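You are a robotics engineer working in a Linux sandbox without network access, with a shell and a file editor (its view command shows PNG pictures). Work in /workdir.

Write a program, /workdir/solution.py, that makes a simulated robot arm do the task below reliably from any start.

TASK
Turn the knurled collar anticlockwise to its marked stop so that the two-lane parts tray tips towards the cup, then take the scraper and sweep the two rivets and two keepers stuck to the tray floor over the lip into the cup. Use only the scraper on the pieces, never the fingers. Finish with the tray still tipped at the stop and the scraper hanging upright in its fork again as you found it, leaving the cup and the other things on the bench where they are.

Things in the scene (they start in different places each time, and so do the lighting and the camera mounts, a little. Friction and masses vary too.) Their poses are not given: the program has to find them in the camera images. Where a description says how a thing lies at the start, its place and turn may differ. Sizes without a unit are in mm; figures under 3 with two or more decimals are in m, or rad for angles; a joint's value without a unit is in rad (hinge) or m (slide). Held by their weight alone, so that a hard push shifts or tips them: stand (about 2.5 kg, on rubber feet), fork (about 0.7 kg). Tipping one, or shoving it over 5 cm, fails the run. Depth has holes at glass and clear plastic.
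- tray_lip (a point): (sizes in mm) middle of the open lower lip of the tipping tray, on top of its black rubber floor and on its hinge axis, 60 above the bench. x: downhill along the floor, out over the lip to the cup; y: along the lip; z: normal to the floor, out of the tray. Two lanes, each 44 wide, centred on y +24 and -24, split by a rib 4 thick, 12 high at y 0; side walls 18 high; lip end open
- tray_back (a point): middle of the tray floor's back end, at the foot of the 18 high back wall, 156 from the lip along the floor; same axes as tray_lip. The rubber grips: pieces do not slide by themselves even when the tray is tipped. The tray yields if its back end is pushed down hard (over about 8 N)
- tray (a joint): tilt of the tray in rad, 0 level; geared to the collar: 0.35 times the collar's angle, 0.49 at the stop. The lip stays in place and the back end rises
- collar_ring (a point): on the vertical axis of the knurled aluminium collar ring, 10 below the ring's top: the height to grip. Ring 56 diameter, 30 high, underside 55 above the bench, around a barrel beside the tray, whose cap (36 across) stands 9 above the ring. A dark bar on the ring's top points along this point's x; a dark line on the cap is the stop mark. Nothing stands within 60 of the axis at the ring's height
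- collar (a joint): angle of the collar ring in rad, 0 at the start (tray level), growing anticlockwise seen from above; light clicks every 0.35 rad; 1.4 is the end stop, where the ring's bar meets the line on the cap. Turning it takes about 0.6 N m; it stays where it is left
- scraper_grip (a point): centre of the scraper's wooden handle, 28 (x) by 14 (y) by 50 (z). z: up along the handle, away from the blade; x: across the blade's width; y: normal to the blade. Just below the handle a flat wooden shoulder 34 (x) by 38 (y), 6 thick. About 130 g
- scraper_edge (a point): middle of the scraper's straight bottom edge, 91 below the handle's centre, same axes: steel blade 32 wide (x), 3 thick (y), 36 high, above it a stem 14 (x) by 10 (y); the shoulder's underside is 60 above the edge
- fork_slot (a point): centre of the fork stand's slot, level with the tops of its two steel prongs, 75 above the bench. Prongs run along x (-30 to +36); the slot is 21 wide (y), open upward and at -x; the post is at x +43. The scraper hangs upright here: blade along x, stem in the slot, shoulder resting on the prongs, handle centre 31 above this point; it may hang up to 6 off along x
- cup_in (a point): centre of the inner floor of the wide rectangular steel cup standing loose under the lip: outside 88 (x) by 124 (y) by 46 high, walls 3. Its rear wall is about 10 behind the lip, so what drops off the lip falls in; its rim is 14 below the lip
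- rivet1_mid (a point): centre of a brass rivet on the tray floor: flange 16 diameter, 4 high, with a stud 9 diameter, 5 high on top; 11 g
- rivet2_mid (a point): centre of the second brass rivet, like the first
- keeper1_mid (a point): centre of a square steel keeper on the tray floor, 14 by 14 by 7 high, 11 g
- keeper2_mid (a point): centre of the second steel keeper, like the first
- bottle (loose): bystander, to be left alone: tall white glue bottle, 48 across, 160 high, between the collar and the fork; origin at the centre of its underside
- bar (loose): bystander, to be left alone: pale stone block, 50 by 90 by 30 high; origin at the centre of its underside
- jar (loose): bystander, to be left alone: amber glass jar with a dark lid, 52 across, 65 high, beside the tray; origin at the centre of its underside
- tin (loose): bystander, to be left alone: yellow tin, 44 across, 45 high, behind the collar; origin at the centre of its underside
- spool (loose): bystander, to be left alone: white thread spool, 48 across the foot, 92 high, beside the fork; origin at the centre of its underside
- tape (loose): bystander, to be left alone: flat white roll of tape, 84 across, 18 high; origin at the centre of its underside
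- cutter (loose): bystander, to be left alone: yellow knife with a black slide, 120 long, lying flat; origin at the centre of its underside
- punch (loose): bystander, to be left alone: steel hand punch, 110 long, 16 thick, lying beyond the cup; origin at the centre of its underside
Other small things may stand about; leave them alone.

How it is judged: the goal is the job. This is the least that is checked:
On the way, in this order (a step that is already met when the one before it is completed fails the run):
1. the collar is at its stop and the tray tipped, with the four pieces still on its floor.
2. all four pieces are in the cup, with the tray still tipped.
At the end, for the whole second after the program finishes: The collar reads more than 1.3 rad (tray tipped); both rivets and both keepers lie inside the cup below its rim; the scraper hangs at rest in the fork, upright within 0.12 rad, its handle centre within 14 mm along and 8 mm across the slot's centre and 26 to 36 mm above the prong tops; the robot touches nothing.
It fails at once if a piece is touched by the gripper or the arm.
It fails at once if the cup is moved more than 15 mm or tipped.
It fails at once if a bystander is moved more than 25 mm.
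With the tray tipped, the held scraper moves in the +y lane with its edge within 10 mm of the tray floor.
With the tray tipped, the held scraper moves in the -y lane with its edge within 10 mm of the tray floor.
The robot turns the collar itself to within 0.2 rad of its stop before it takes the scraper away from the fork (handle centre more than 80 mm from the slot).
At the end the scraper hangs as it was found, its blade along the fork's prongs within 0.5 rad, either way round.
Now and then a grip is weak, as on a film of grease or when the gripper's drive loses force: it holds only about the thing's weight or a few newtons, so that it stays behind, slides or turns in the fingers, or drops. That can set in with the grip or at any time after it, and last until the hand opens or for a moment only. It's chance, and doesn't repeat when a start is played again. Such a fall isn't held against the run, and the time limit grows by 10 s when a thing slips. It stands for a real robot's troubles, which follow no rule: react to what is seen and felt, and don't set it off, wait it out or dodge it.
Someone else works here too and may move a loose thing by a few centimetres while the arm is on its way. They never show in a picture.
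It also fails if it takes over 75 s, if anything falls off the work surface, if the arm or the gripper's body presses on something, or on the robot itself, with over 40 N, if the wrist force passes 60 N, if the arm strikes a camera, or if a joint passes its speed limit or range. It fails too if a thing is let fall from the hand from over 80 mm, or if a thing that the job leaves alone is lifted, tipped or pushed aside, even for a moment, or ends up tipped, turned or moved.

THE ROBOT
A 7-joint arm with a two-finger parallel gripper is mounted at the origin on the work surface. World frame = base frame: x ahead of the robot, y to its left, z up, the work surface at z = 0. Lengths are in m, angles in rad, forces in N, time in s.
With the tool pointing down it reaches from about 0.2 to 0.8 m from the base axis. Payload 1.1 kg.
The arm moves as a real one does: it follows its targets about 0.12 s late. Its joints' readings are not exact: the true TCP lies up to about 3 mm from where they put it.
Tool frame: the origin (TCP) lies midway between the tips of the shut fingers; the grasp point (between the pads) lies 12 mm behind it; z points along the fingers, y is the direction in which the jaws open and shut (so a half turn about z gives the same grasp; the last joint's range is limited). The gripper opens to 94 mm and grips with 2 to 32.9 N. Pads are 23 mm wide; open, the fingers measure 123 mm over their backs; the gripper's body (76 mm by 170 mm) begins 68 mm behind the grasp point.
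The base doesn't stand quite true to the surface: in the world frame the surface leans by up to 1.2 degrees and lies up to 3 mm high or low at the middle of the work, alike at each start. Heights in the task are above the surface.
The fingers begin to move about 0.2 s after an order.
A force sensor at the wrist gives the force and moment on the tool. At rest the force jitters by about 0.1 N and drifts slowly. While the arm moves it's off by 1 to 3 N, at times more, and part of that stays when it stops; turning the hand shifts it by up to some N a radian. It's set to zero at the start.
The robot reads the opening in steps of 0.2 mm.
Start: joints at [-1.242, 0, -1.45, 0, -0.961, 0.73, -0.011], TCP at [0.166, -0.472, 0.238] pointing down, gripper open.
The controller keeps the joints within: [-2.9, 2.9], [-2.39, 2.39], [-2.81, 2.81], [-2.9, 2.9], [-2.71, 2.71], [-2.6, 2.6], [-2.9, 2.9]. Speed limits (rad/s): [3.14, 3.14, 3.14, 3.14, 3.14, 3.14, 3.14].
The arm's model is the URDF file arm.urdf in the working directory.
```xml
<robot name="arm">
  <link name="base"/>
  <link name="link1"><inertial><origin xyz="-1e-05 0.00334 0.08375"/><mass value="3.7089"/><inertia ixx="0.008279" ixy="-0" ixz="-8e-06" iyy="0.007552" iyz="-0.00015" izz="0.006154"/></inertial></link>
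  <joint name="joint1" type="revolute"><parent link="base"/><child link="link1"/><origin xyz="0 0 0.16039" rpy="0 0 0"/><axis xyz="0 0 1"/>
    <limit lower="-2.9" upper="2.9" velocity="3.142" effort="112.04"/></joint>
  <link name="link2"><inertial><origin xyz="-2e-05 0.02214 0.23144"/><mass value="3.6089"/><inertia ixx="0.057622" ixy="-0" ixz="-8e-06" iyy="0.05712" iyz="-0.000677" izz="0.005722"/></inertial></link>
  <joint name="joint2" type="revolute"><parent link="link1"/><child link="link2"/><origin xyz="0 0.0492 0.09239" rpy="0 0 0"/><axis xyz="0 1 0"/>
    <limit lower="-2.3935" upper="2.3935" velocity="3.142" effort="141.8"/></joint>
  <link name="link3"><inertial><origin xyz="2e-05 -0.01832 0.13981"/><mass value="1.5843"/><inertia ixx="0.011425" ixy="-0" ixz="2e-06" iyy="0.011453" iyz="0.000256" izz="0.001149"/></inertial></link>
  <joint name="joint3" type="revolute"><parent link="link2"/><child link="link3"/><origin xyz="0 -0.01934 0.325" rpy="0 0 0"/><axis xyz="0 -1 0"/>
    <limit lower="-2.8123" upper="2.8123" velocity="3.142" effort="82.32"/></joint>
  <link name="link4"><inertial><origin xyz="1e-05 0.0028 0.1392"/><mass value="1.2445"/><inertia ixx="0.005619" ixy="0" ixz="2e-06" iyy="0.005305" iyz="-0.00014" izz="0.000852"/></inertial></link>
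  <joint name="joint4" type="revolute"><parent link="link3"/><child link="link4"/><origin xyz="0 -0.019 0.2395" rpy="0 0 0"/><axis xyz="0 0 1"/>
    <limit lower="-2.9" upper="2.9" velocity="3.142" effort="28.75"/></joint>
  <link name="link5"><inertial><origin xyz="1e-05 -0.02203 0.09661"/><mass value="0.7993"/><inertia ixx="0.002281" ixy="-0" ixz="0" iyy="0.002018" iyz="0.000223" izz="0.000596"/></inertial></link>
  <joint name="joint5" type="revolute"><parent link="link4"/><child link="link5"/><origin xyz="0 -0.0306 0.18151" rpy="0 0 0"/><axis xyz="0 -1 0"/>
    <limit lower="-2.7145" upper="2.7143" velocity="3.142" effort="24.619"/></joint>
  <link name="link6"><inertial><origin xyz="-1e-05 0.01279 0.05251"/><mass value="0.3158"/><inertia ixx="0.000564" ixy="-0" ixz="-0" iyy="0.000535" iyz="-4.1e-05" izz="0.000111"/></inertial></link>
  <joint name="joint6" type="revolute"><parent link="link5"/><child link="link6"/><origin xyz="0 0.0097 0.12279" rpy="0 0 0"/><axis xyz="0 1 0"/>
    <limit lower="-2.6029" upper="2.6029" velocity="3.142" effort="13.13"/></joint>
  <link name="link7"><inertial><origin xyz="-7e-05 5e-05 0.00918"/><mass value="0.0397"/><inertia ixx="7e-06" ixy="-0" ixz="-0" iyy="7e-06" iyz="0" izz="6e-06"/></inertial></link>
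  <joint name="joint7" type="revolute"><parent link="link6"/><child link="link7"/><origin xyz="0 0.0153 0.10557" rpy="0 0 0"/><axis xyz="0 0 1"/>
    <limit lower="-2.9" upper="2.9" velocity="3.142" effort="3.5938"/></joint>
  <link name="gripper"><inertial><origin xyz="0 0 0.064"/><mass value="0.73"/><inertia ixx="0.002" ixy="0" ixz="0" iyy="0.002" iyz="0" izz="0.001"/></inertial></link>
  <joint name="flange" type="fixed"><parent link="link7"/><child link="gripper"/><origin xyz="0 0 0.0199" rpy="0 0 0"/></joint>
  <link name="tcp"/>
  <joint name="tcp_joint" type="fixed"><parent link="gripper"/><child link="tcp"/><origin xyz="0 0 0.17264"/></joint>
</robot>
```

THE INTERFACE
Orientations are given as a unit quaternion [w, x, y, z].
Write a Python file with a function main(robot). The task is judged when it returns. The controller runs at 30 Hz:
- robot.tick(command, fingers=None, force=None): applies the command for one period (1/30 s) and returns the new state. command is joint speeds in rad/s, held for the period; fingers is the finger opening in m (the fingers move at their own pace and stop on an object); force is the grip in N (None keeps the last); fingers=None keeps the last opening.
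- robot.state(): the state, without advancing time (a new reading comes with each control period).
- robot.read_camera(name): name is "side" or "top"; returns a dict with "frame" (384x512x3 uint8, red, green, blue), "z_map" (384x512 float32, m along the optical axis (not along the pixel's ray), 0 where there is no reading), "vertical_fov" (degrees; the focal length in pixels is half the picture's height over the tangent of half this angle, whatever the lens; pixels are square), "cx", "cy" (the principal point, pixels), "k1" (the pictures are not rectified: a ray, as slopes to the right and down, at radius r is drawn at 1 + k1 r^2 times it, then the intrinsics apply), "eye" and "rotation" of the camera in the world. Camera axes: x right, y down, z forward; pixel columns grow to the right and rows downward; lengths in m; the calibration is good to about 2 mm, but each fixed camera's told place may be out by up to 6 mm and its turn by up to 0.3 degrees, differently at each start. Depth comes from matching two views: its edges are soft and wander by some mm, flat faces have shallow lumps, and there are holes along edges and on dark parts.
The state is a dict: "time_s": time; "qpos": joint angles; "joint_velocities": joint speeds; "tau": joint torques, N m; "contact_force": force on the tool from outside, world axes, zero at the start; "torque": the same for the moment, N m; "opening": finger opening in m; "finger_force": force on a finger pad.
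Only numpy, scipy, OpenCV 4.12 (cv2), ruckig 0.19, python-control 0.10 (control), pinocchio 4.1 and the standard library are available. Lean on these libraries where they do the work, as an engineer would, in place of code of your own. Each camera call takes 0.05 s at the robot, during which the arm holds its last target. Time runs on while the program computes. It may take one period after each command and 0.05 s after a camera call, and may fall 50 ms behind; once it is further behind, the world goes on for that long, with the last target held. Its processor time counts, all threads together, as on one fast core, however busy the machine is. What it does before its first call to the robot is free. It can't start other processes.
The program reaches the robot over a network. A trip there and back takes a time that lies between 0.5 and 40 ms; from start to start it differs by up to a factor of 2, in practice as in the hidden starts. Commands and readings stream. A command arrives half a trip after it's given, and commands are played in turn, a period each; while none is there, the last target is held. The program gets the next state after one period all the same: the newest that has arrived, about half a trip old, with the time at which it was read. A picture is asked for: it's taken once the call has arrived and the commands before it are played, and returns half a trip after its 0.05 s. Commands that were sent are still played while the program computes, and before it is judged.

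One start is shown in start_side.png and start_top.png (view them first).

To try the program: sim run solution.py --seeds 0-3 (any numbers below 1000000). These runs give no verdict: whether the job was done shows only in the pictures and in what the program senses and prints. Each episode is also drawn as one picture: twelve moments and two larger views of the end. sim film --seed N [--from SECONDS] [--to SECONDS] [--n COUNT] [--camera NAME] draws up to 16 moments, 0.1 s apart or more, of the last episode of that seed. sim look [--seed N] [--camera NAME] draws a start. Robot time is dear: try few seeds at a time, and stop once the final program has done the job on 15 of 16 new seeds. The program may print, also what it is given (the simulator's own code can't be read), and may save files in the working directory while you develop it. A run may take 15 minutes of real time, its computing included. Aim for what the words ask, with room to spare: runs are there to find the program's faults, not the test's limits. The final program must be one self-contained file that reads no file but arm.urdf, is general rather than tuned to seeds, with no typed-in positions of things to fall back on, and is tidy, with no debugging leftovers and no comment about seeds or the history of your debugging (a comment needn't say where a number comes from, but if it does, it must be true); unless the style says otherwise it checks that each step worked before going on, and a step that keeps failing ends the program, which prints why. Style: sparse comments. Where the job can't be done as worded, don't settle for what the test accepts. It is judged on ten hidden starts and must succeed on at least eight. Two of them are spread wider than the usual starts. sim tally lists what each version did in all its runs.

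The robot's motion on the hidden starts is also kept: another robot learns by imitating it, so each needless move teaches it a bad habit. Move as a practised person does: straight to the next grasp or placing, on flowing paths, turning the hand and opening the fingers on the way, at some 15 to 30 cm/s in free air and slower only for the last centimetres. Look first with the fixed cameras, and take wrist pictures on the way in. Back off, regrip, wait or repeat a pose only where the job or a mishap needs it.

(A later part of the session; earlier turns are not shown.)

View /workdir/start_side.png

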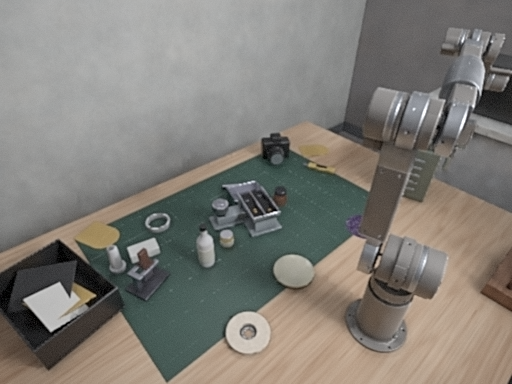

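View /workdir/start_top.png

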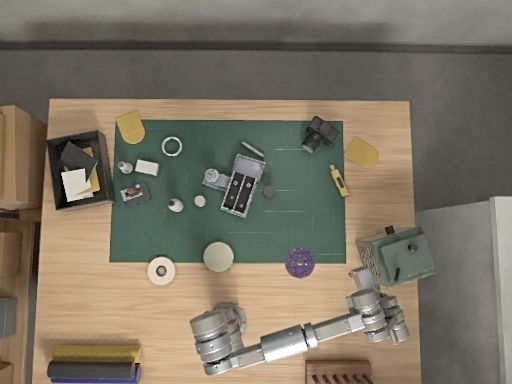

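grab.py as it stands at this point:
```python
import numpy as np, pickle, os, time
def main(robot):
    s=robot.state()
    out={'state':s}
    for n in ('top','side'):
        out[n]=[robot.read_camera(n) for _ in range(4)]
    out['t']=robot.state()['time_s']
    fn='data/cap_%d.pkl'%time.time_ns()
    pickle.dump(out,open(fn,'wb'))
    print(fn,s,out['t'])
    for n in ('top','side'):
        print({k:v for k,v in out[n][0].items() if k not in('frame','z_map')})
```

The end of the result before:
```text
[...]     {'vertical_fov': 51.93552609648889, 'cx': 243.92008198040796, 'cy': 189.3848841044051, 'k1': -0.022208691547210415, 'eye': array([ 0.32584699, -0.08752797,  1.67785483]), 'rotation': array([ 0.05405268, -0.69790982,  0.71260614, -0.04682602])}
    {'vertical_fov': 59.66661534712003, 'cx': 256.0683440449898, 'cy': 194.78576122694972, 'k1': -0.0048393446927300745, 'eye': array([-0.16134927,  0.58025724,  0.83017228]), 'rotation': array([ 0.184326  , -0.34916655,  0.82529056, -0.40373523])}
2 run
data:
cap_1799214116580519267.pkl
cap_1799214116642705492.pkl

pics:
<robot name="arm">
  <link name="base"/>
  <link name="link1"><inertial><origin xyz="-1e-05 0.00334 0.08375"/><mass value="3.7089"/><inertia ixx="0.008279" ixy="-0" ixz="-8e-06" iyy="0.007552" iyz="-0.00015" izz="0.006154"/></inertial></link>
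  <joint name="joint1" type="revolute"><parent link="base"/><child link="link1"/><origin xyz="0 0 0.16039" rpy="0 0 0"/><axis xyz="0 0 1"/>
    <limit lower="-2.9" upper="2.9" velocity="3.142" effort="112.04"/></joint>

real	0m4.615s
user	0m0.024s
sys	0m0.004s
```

```bash
cd /workdir; cat > grab.py <<'E'
import numpy as np, pickle, os, time
def main(robot):
    s=robot.state()
    out={'state':s}
    for n in ('top','side'):
        out[n]=[robot.read_camera(n) for _ in range(4)]
    fn='data/cap_%d.pkl'%time.time_ns()
    pickle.dump(out,open(fn,'wb'))
    print(fn)
E
sim run grab.py --seeds 2-15 | grep -E "seed|data" | paste - - > l.txt; cat l.txt
mv data/cap_1799214116580519267.pkl data/s0.pkl; mv data/cap_1799214116642705492.pkl data/s1.pkl
awk '{s=$2; sub(":","",s); print "mv",$NF,"data/s" s ".pkl"}' l.txt | sh; ls data pics
cat > v.py <<'E'
import pickle,numpy as np,cv2
ims=[]
for s in range(16):
    d=pickle.load(open(f'data/s{s}.pkl','rb'))
    ims.append(d['top'][0]['frame'][90:290,80:380])
im=np.vstack([np.hstack(ims[i:i+4]) for i in range(0,16,4)])
cv2.imwrite('a.png',cv2.resize(im,None,fx=1.5,fy=1.5,interpolation=cv2.INTER_CUBIC)[...,::-1])
E
python v.py
```

View /workdir/a.png

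```text
seed 2: ran (1.79 s)	    data/cap_1799214134780147464.pkl
seed 3: ran (1.78 s)	    data/cap_1799214134749007602.pkl
seed 4: ran (1.78 s)	    data/cap_1799214134840010827.pkl
seed 5: ran (1.86 s)	    data/cap_1799214134814317159.pkl
seed 6: ran (1.79 s)	    data/cap_1799214140164159005.pkl
seed 7: ran (1.82 s)	    data/cap_1799214140132096432.pkl
seed 8: ran (1.83 s)	    data/cap_1799214140156737880.pkl
seed 9: ran (1.82 s)	    data/cap_1799214140484104924.pkl
seed 10: ran (1.84 s)	    data/cap_1799214145601042434.pkl
seed 11: ran (1.85 s)	    data/cap_1799214145314198059.pkl
seed 12: ran (1.78 s)	    data/cap_1799214145541104871.pkl
seed 13: ran (1.82 s)	    data/cap_1799214145868395915.pkl
seed 14: ran (1.82 s)	    data/cap_1799214149740232025.pkl
seed 15: ran (1.8 s)	    data/cap_1799214149875107761.pkl
data:
s0.pkl
s1.pkl
s10.pkl
s11.pkl
s12.pkl
s13.pkl
s14.pkl
s15.pkl
s2.pkl
s3.pkl
s4.pkl
s5.pkl
s6.pkl
s7.pkl
s8.pkl
s9.pkl

pics:
```

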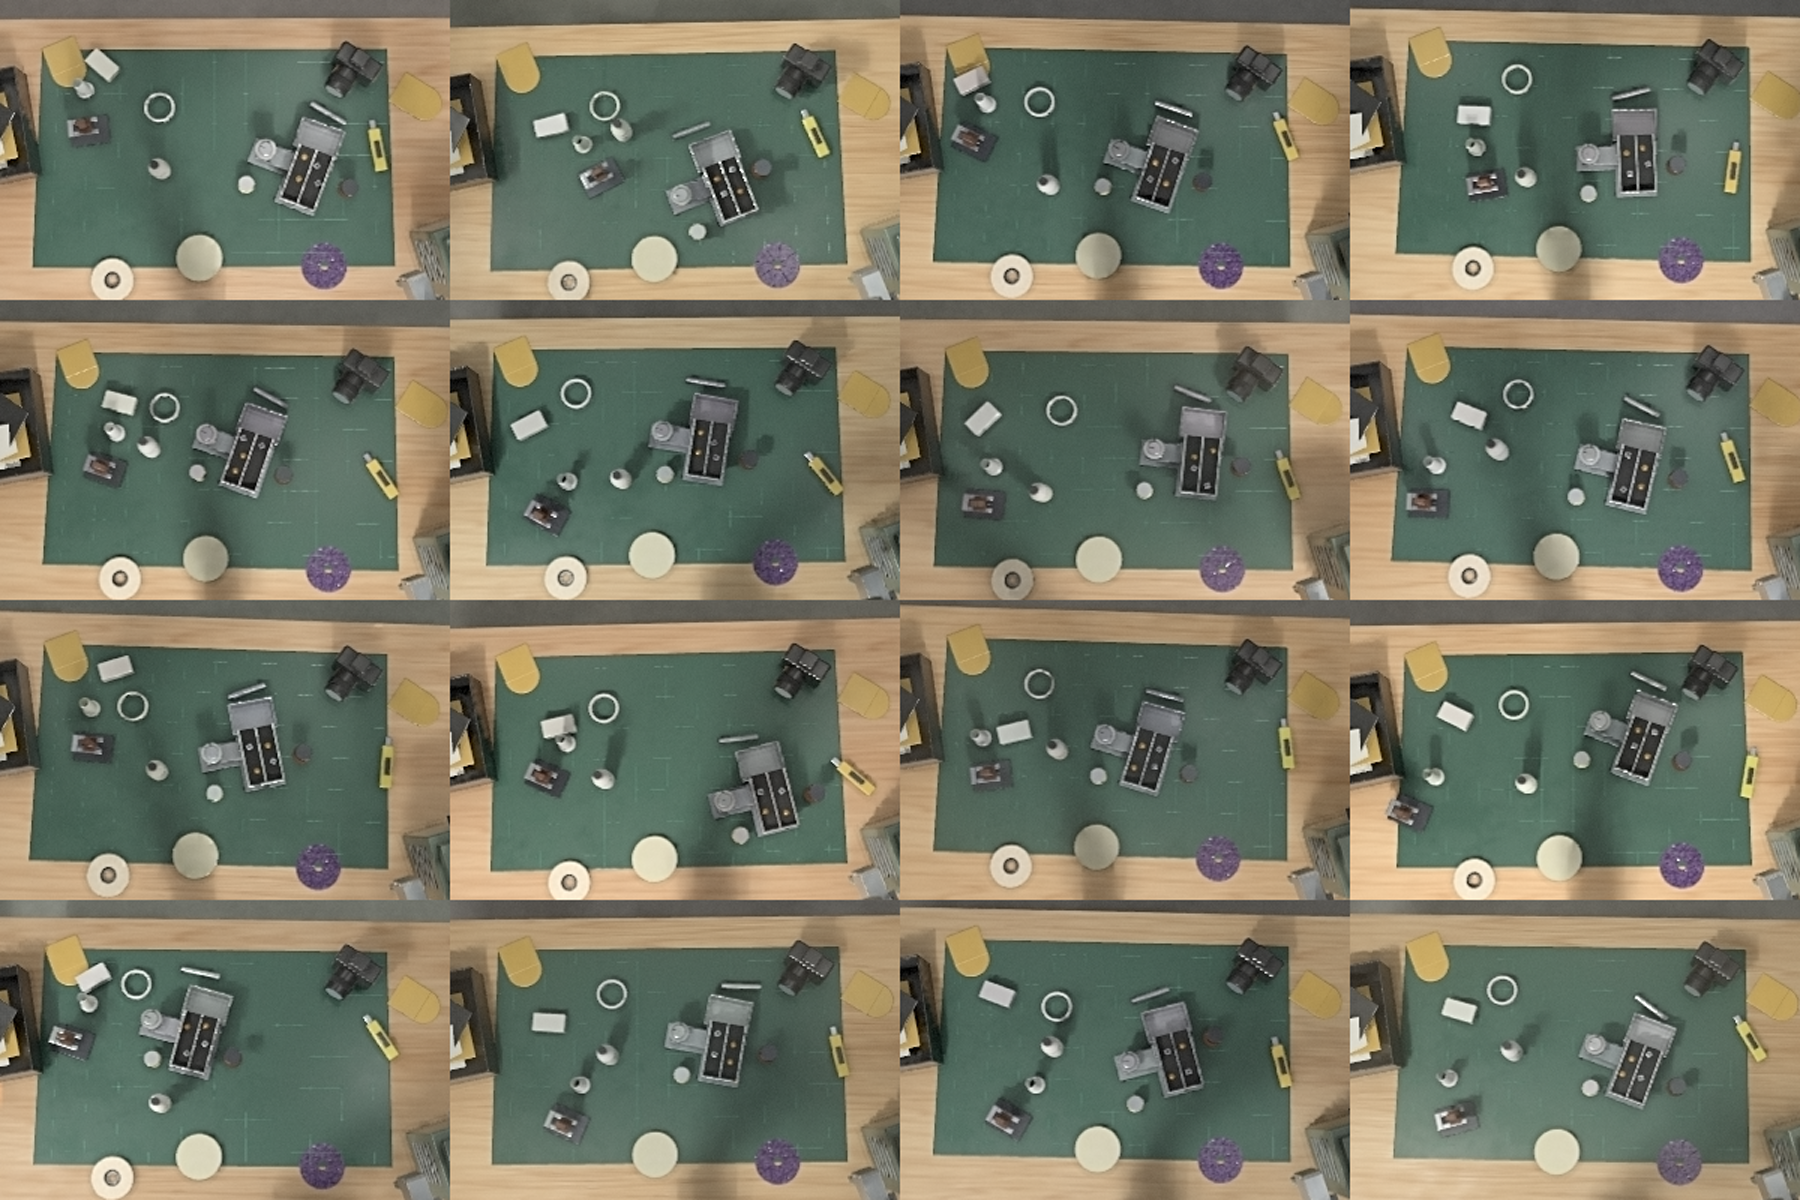

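```bash
cd /workdir; cat > cam.py <<'E'
import pickle,numpy as np,cv2
from scipy.spatial.transform import Rotation as Rot
def load(s): return pickle.load(open(f'data/s{s}.pkl','rb'))
class Cam:
    def __init__(s,shots):
        c=shots[0]
        s.rgb=np.mean([x['frame'] for x in shots],0).astype(np.float32)
        z=np.array([x['z_map'] for x in shots]); n=(z>0).sum(0)
        s.z=np.where(n>0,z.sum(0)/np.maximum(n,1),np.nan)
        s.f=192/np.tan(np.radians(c['vertical_fov'])/2); s.c=np.array([c['cx'],c['cy']]); s.k1=c['k1']
        s.eye=np.array(c['eye']); s.R=Rot.from_quat(np.roll(c['rotation'],-1)).as_matrix()
        v,u=np.mgrid[:384,:512]
        d=(np.stack([u,v],-1)-s.c)/s.f; r=d.copy()
        for _ in range(5): r=d/(1+s.k1*(r**2).sum(-1,keepdims=True))
        s.ray=np.concatenate([r,np.ones((384,512,1))],-1)@s.R.T
        s.P=s.eye+s.ray*s.z[...,None]
    def proj(s,P):
        q=(P-s.eye)@s.R; r=q[...,:2]/q[...,2:]
        return r*(1+s.k1*(r**2).sum(-1,keepdims=True))*s.f+s.c
E
cat > v.py <<'E'
from cam import *
import matplotlib; matplotlib.use('Agg'); import matplotlib.pyplot as plt,sys
d=load(int(sys.argv[1]))
fig,ax=plt.subplots(2,2,figsize=(20,14))
for i,(n,b) in enumerate((('top',(110,330,120,250)),('side',(100,340,160,320)))):
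    c=Cam(d[n])
    ax[i,0].imshow(c.rgb.astype(np.uint8),interpolation='lanczos'); m=ax[i,1].imshow(c.P[...,2],vmin=-.01,vmax=.14,cmap='turbo')
    for a in ax[i]: a.set_xlim(b[0],b[1]); a.set_ylim(b[3],b[2])
    print(n,np.nanmedian(np.abs(d[n][0]['z_map']-d[n][1]['z_map'])),np.std(d[n][0]['frame'].astype(float)-d[n][1]['frame']))
plt.tight_layout(); plt.savefig('a.png',dpi=90)
E
python v.py 3
```

View /workdir/a.png

```text
top 0.0052648187 2.154327566259255
side 0.0029916763 3.2188275681338165
```

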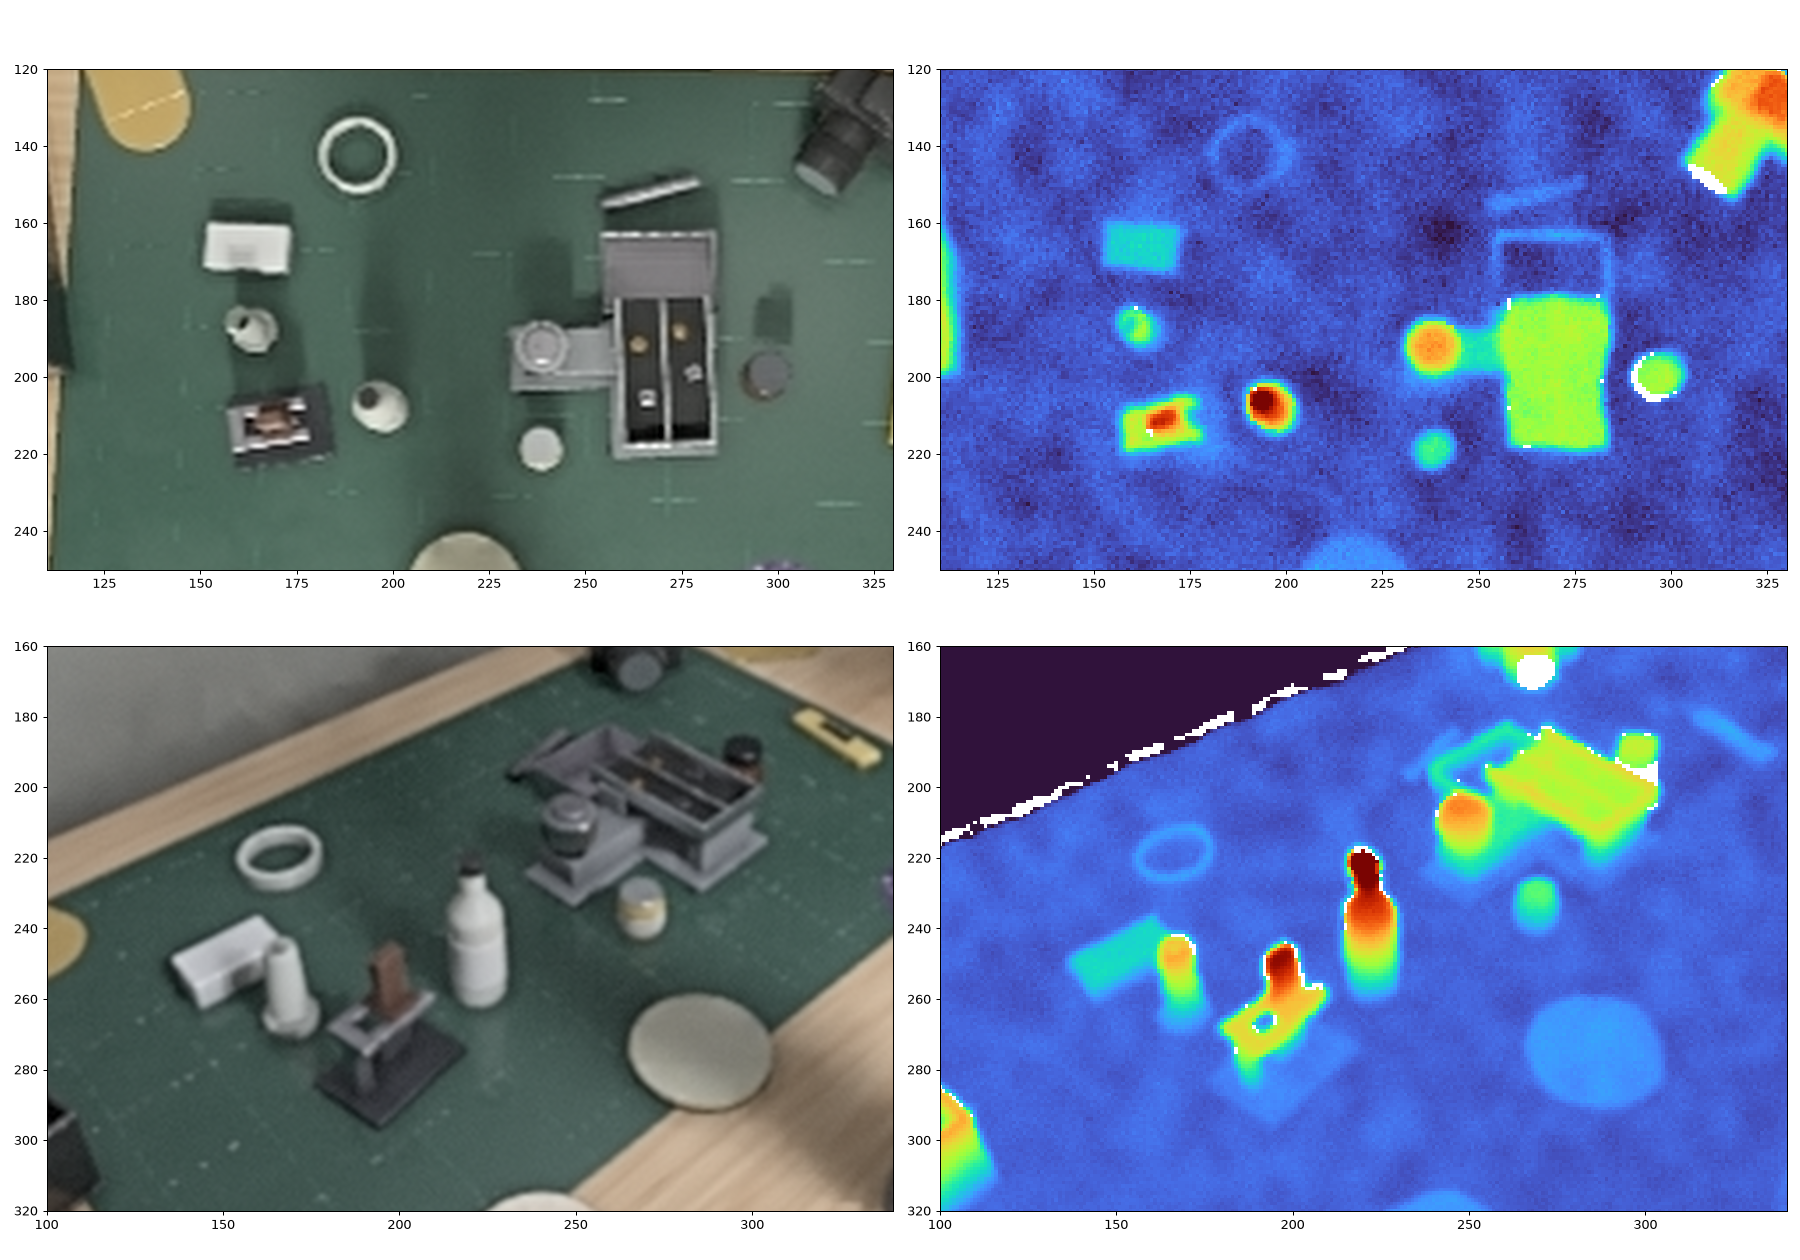

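```bash
cd /workdir; cat >> cam.py <<'E'
def plane(c):
    P=c.P.reshape(-1,3); m=np.isfinite(P[:,2])&(P[:,0]>.15)&(P[:,0]<.75)&(abs(P[:,1]-.08)<.5)&(abs(P[:,2])<.04)
    P=P[m]; A=np.c_[P[:,0]-.45,P[:,1]-.1,np.ones(len(P))]; k=np.ones(len(P),bool)
    for t in (.012,.008,.006,.005,.005):
        w=np.linalg.lstsq(A[k],P[k,2],rcond=None)[0]; r=P[:,2]-A@w; k=abs(r)<t
    return w,r[k].std()
E
cat > v.py <<'E'
from cam import *
np.set_printoptions(precision=2,suppress=True,linewidth=200)
for s in range(16):
    d=load(s); o=[]
    for n in('top','side'):
        c=Cam(d[n]); w,sd=plane(c); o+=[*np.degrees(w[:2]),w[2]*1e3,sd*1e3]
    print(s,np.array(o))
import matplotlib; matplotlib.use('Agg'); import matplotlib.pyplot as plt
fig,ax=plt.subplots(2,3,figsize=(20,12))
for i,n in enumerate(('top','side')):
    d=load(3); c=Cam(d[n]); 
    ax[i,0].imshow(c.P[...,2],vmin=-.015,vmax=.015,cmap='turbo')
    ax[i,1].imshow(Cam(d[n][:1]).P[...,2],vmin=-.015,vmax=.015,cmap='turbo')
    ax[i,2].imshow(Cam(load(4)[n]).P[...,2],vmin=-.015,vmax=.015,cmap='turbo')
plt.tight_layout(); plt.savefig('a.png',dpi=90)
E
python v.py
```

View /workdir/a.png

```text
0 [ 0.    0.44  5.57  2.4  -0.07  0.5  -3.84  1.66]
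1 [-0.12  0.6  -2.65  2.47 -0.    0.27  6.78  1.67]
2 [0.29 0.41 7.88 2.49 0.43 0.46 2.97 1.72]
3 [0.02 0.2  3.13 2.45 0.16 0.01 7.3  1.69]
4 [-0.03  0.35 -7.28  2.49 -0.01  0.49 -0.87  1.71]
5 [-0.06  0.43 -5.4   2.46  0.16  0.5   0.74  1.76]
6 [0.28 0.08 3.08 2.39 0.3  0.25 6.41 1.69]
7 [0.3  0.35 8.32 2.39 0.07 0.29 5.2  1.71]
8 [ 0.13  0.49  5.76  2.44 -0.01  0.19  9.52  1.72]
9 [ 0.14  0.35  4.9   2.43  0.    0.56 -1.98  1.73]
10 [ 0.04  0.57  4.12  2.48  0.    0.55 -1.18  1.7 ]
11 [-0.14  0.29  7.26  2.43  0.14  0.41  4.87  1.75]
12 [0.26 0.54 4.03 2.44 0.1  0.26 8.02 1.62]
13 [ 0.23  0.39  4.23  2.41 -0.16  0.36  4.59  1.75]
14 [ 0.03  0.33 10.95  2.42  0.22  0.19  3.53  1.75]
15 [-0.03  0.47  6.02  2.49  0.01  0.27 -1.52  1.68]
```

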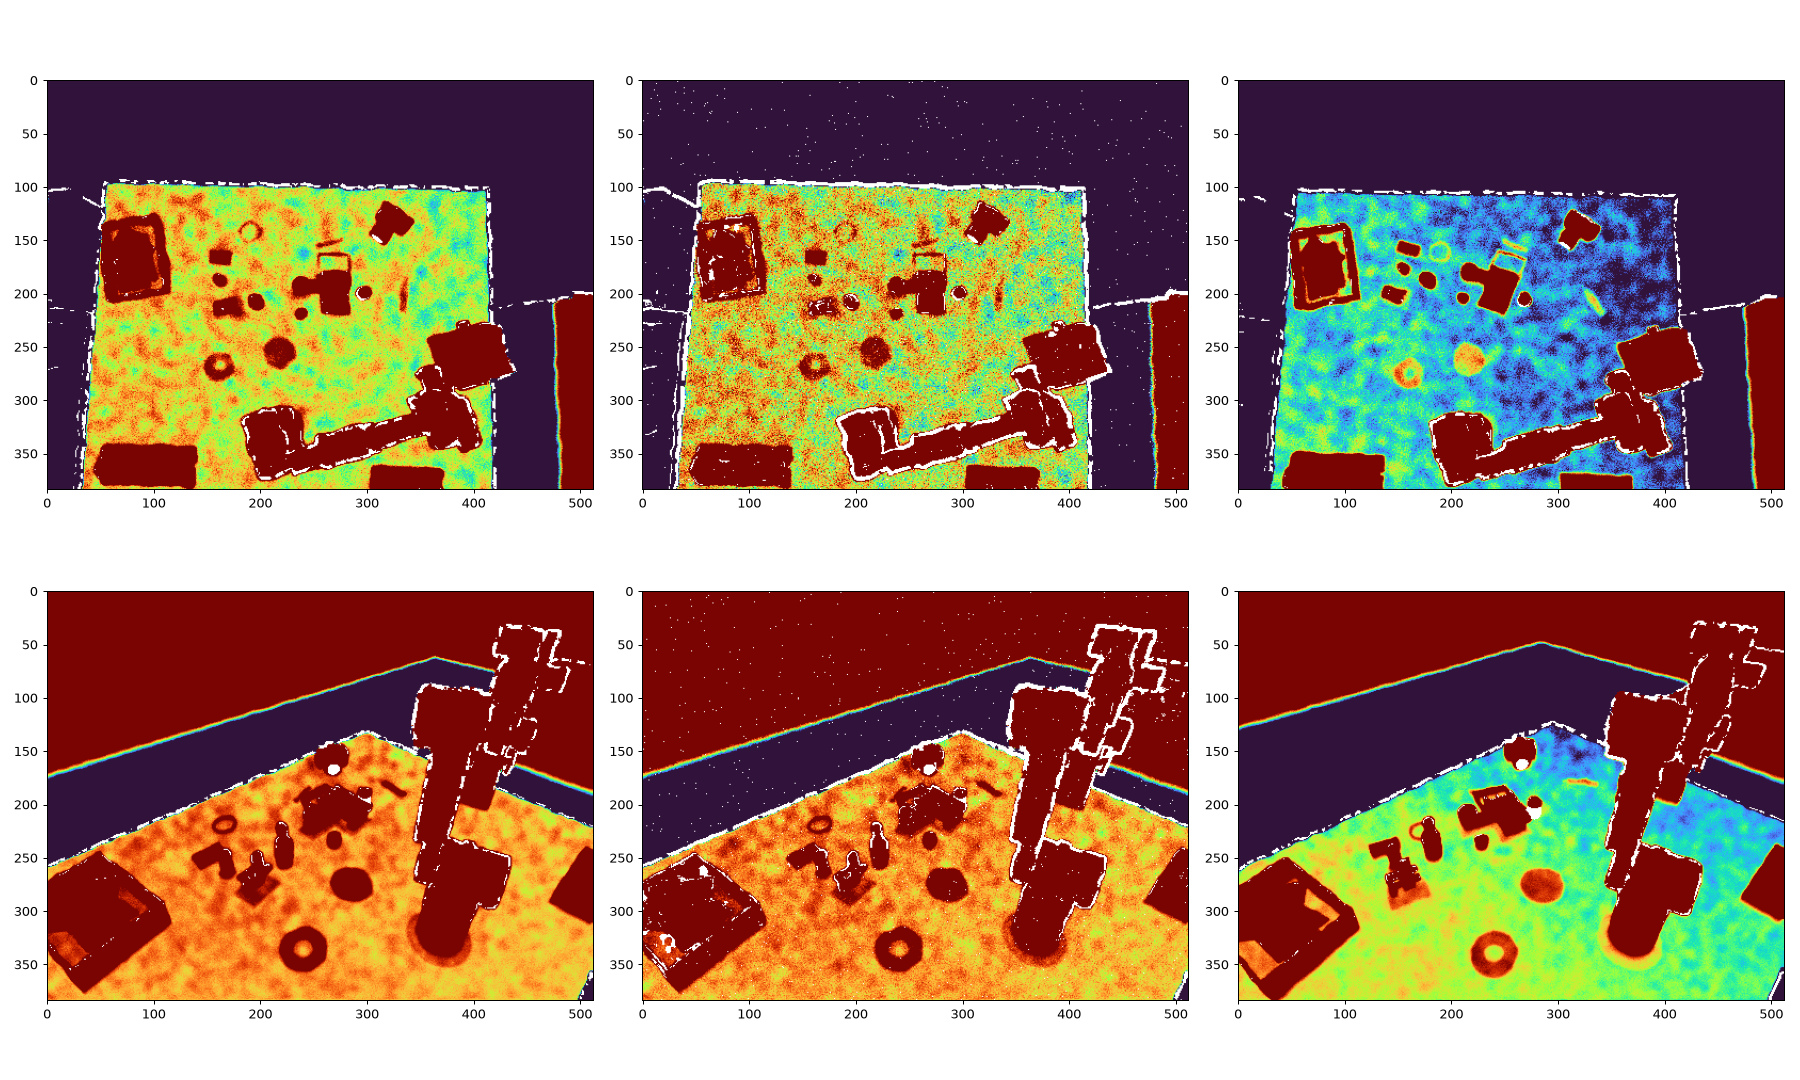

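```bash
cd /workdir; sim look --seed 3; sim look --seed 3 --camera foo; sim film --seed 3 --n 2; sim run grab.py --seeds 3 --film; ls -la pics; rm data/cap*
```

```text
picture: /workdir/pics/look_1.png
picture: /workdir/pics/part_0_3.png
seed 3: ran (1.78 s)
  peaks (forces smoothed over 0.04 s; joint_speed as a share of its limit): {'wrist_N': 0.02, 'joint_speed': 0.0}
  printed:
    data/cap_1799214284201282569.pkl
1 run
total 700
drwxr-xr-x 2 agent agent   4096 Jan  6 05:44 .
drwxr-xr-x 6 agent agent   4096 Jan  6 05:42 ..
-rw-r--r-- 1 agent agent 281562 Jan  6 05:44 look_1.png
-rw-r--r-- 1 agent agent 422018 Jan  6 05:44 part_0_3.png
refused: cameras: side, top
```

View /workdir/pics/part_0_3.png

```bash
cd /workdir; cat >> cam.py <<'E'
def level(c):
    w,_=plane(c)
    n=np.array([-w[0],-w[1],1]); n/=np.linalg.norm(n)
    Q=Rot.align_vectors([[0,0,1]],[n])[0].as_matrix()
    o=np.array([.45,.1,w[2]]); o2=np.array([.45,.1,0])
    c.eye=Q@(c.eye-o)+o2; c.R=Q@c.R; c.ray=c.ray@Q.T; c.P=c.eye+c.ray*c.z[...,None]
    return c
G=.004; X0=.12; Y0=-.45; NX=180; NY=275
def hmap(c):
    P=c.P.reshape(-1,3); P=P[np.isfinite(P[:,2])]
    i=np.round((P[:,0]-X0)/G).astype(int); j=np.round((P[:,1]-Y0)/G).astype(int)
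    m=(i>=0)&(i<NX)&(j>=0)&(j<NY)
    H=np.full((NX,NY),-1.,np.float32); np.maximum.at(H,(i[m],j[m]),P[m,2])
    D=cv2.dilate(H,np.ones((3,3))); H=np.where(H<-.5,D,H)
    return np.clip(H,0,.17)
def stand_t(x,y):
    h=np.zeros_like(x); w=np.zeros_like(x)
    w[(x>-.18)&(x<.05)&(abs(y)<.075)]=1
    r=np.hypot(x+.055,y-.128); w[r<.055]=1
    h[(x>-.16)&(x<0)&(abs(y)<.05)]=.07; h[r<.028]=.09
    h[(r>.028)&(abs(x+.055)<.025)&(y>.05)&(y<.128)]=.035
    return h,w
def fork_t(x,y):
    h=np.zeros_like(x); w=np.zeros_like(x)
    w[(x>-.05)&(x<.065)&(abs(y)<.042)]=1
    h[(x>-.03)&(x<.05)&(abs(y)<.022)]=.075
    h[(abs(x)<.014)&(abs(y)<.008)]=.125
    return h,w
def match(H,fn,half,step=6):
    g=np.arange(-half,half+1)*G; X,Y=np.meshgrid(g,g,indexing='ij'); best=[]
    Hp=np.pad(H,half)
    for a in np.radians(np.arange(0,360,step)):
        h,w=fn(X*np.cos(a)+Y*np.sin(a),-X*np.sin(a)+Y*np.cos(a))
        h=cv2.GaussianBlur(h,(0,0),1)
        r=cv2.matchTemplate(Hp,h.astype(np.float32),cv2.TM_SQDIFF,mask=w.astype(np.float32))/w.sum()
        i,j=np.unravel_index(r.argmin(),r.shape); best.append((np.sqrt(max(r[i,j],0)),X0+i*G,Y0+j*G,a))
    return min(best)
E
cat > v.py <<'E'
from cam import *
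np.set_printoptions(precision=3,suppress=True,linewidth=200)
out={}
for s in range(16):
    d=load(s); c=level(Cam(d['top'])); H=hmap(c)
    a=match(H,stand_t,52,3); b=match(H,fork_t,20,4); out[s]=(a[1:],b[1:])
    print(s,np.array(a),np.array(b))
pickle.dump(out,open('data/coarse.pkl','wb'))
E
time python v.py
```

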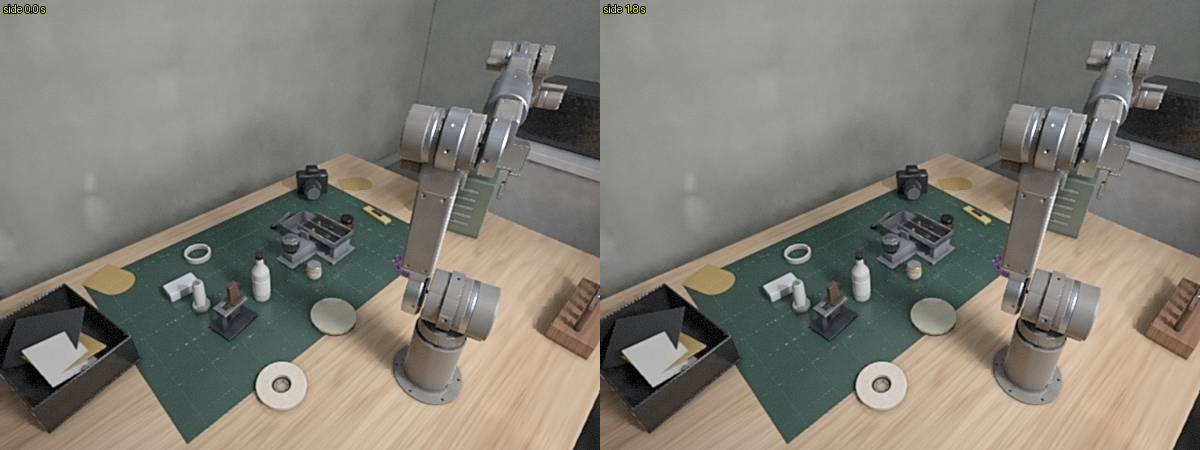

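```text
0 [ 0.013  0.56  -0.282  5.864] [0.019 0.632 0.354 1.676]
1 [ 0.014  0.528 -0.138  0.314] [ 0.018  0.436 -0.022  4.887]
2 [ 0.013  0.572 -0.154  5.917] [0.016 0.588 0.402 1.117]
3 [ 0.014  0.592 -0.17   0.052] [0.016 0.444 0.242 1.815]
4 [ 0.015  0.612 -0.098  5.917] [0.017 0.512 0.334 1.257]
5 [ 0.014  0.632 -0.13   6.074] [0.017 0.38  0.338 1.047]
6 [ 0.013  0.608 -0.25   6.178] [0.018 0.412 0.362 1.466]
7 [ 0.013  0.568 -0.186  6.074] [0.014 0.404 0.402 1.536]
8 [ 0.015  0.624 -0.118  0.209] [0.019 0.564 0.334 1.396]
9 [ 0.013  0.504 -0.274  0.157] [0.018 0.508 0.342 1.117]
10 [ 0.013  0.588 -0.118  5.969] [0.014 0.464 0.346 1.745]
11 [ 0.015  0.632 -0.222  5.864] [0.015 0.384 0.47  1.117]
12 [0.015 0.66  0.038 6.021] [0.014 0.592 0.41  1.257]
13 [ 0.013  0.636 -0.166  6.074] [0.015 0.356 0.29  1.187]
14 [ 0.014  0.592 -0.15   0.262] [0.017 0.336 0.294 1.117]
15 [ 0.014  0.564 -0.198  5.917] [0.015 0.356 0.326 1.815]

real	0m18.160s
user	0m18.513s
sys	0m0.130s
```

```bash
cd /workdir; cat > v.py <<'E'
from cam import *
import matplotlib; matplotlib.use('Agg'); import matplotlib.pyplot as plt
co=pickle.load(open('data/coarse.pkl','rb'))
def ortho(c,p,z,ex,img=None):
    gx=np.arange(ex[0],ex[1],.001); gy=np.arange(ex[2],ex[3],.001); X,Y=np.meshgrid(gx,gy)
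    a=p[2]; P=np.stack([p[0]+X*np.cos(a)-Y*np.sin(a),p[1]+X*np.sin(a)+Y*np.cos(a),X*0+z],-1)
    uv=c.proj(P).astype(np.float32); return cv2.remap(c.rgb if img is None else img,uv[...,0],uv[...,1],cv2.INTER_CUBIC)
def avg(ims):
    ref=ims[0]
    for it in range(3):
        o=[]
        for im in ims:
            W=np.eye(2,3,dtype=np.float32)
            try: _,W=cv2.findTransformECC(ref.mean(-1),im.mean(-1),W,cv2.MOTION_EUCLIDEAN,(3,50,1e-5),None,5)
            except: continue
            o.append(cv2.warpAffine(im,W,im.shape[1::-1],flags=cv2.INTER_LINEAR|cv2.WARP_INVERSE_MAP,borderMode=cv2.BORDER_REPLICATE))
        ref=np.mean(o,0)
    return ref
cs={s:level(Cam(load(s)['top'])) for s in range(16)}
fig,ax=plt.subplots(1,2,figsize=(20,10))
ex=(-.2,.11,-.09,.19)
ax[0].imshow(avg([ortho(cs[s],co[s][0],.07,ex) for s in [3]+list(cs)]).clip(0,255)/220,extent=np.array(ex)*1e3,origin='lower')
ex=(-.08,.08,-.06,.06)
ax[1].imshow(avg([ortho(cs[s],co[s][1],.075,ex) for s in [3]+list(cs) if s!=1]).clip(0,255)/200,extent=np.array(ex)*1e3,origin='lower')
for a in ax:a.grid(alpha=.3)
plt.tight_layout(); plt.savefig('a.png',dpi=90)
rows=[]
for k,(hw,z,sc) in enumerate(((50,.04,4.5),(30,.06,7.5))):
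  t=[]
  for s in (0,3,4,5,9,11,12,14):
    c=level(Cam(load(s)['side'])); p=co[s][k]; uv=c.proj(np.array([p[0]-.05*(k==0),p[1]+.03*(k==0),z]))
    im=cv2.getRectSubPix(c.rgb,(2*hw,2*hw),tuple(np.round(uv)+.5)); t.append(cv2.resize(im,None,fx=sc,fy=sc,interpolation=cv2.INTER_LANCZOS4))
  rows+=[np.hstack(t[:4]),np.hstack(t[4:])]
cv2.imwrite('b.png',(np.vstack(rows)[...,::-1].clip(0,255)/255)**.75*280)
E
python v.py 2>&1 | grep -v Clip
```

View /workdir/a.png

View /workdir/b.png

```text
[ WARN:0@4.985] global loadsave.cpp:1063 imwrite_ Unsupported depth image for selected encoder is fallbacked to CV_8U.
```

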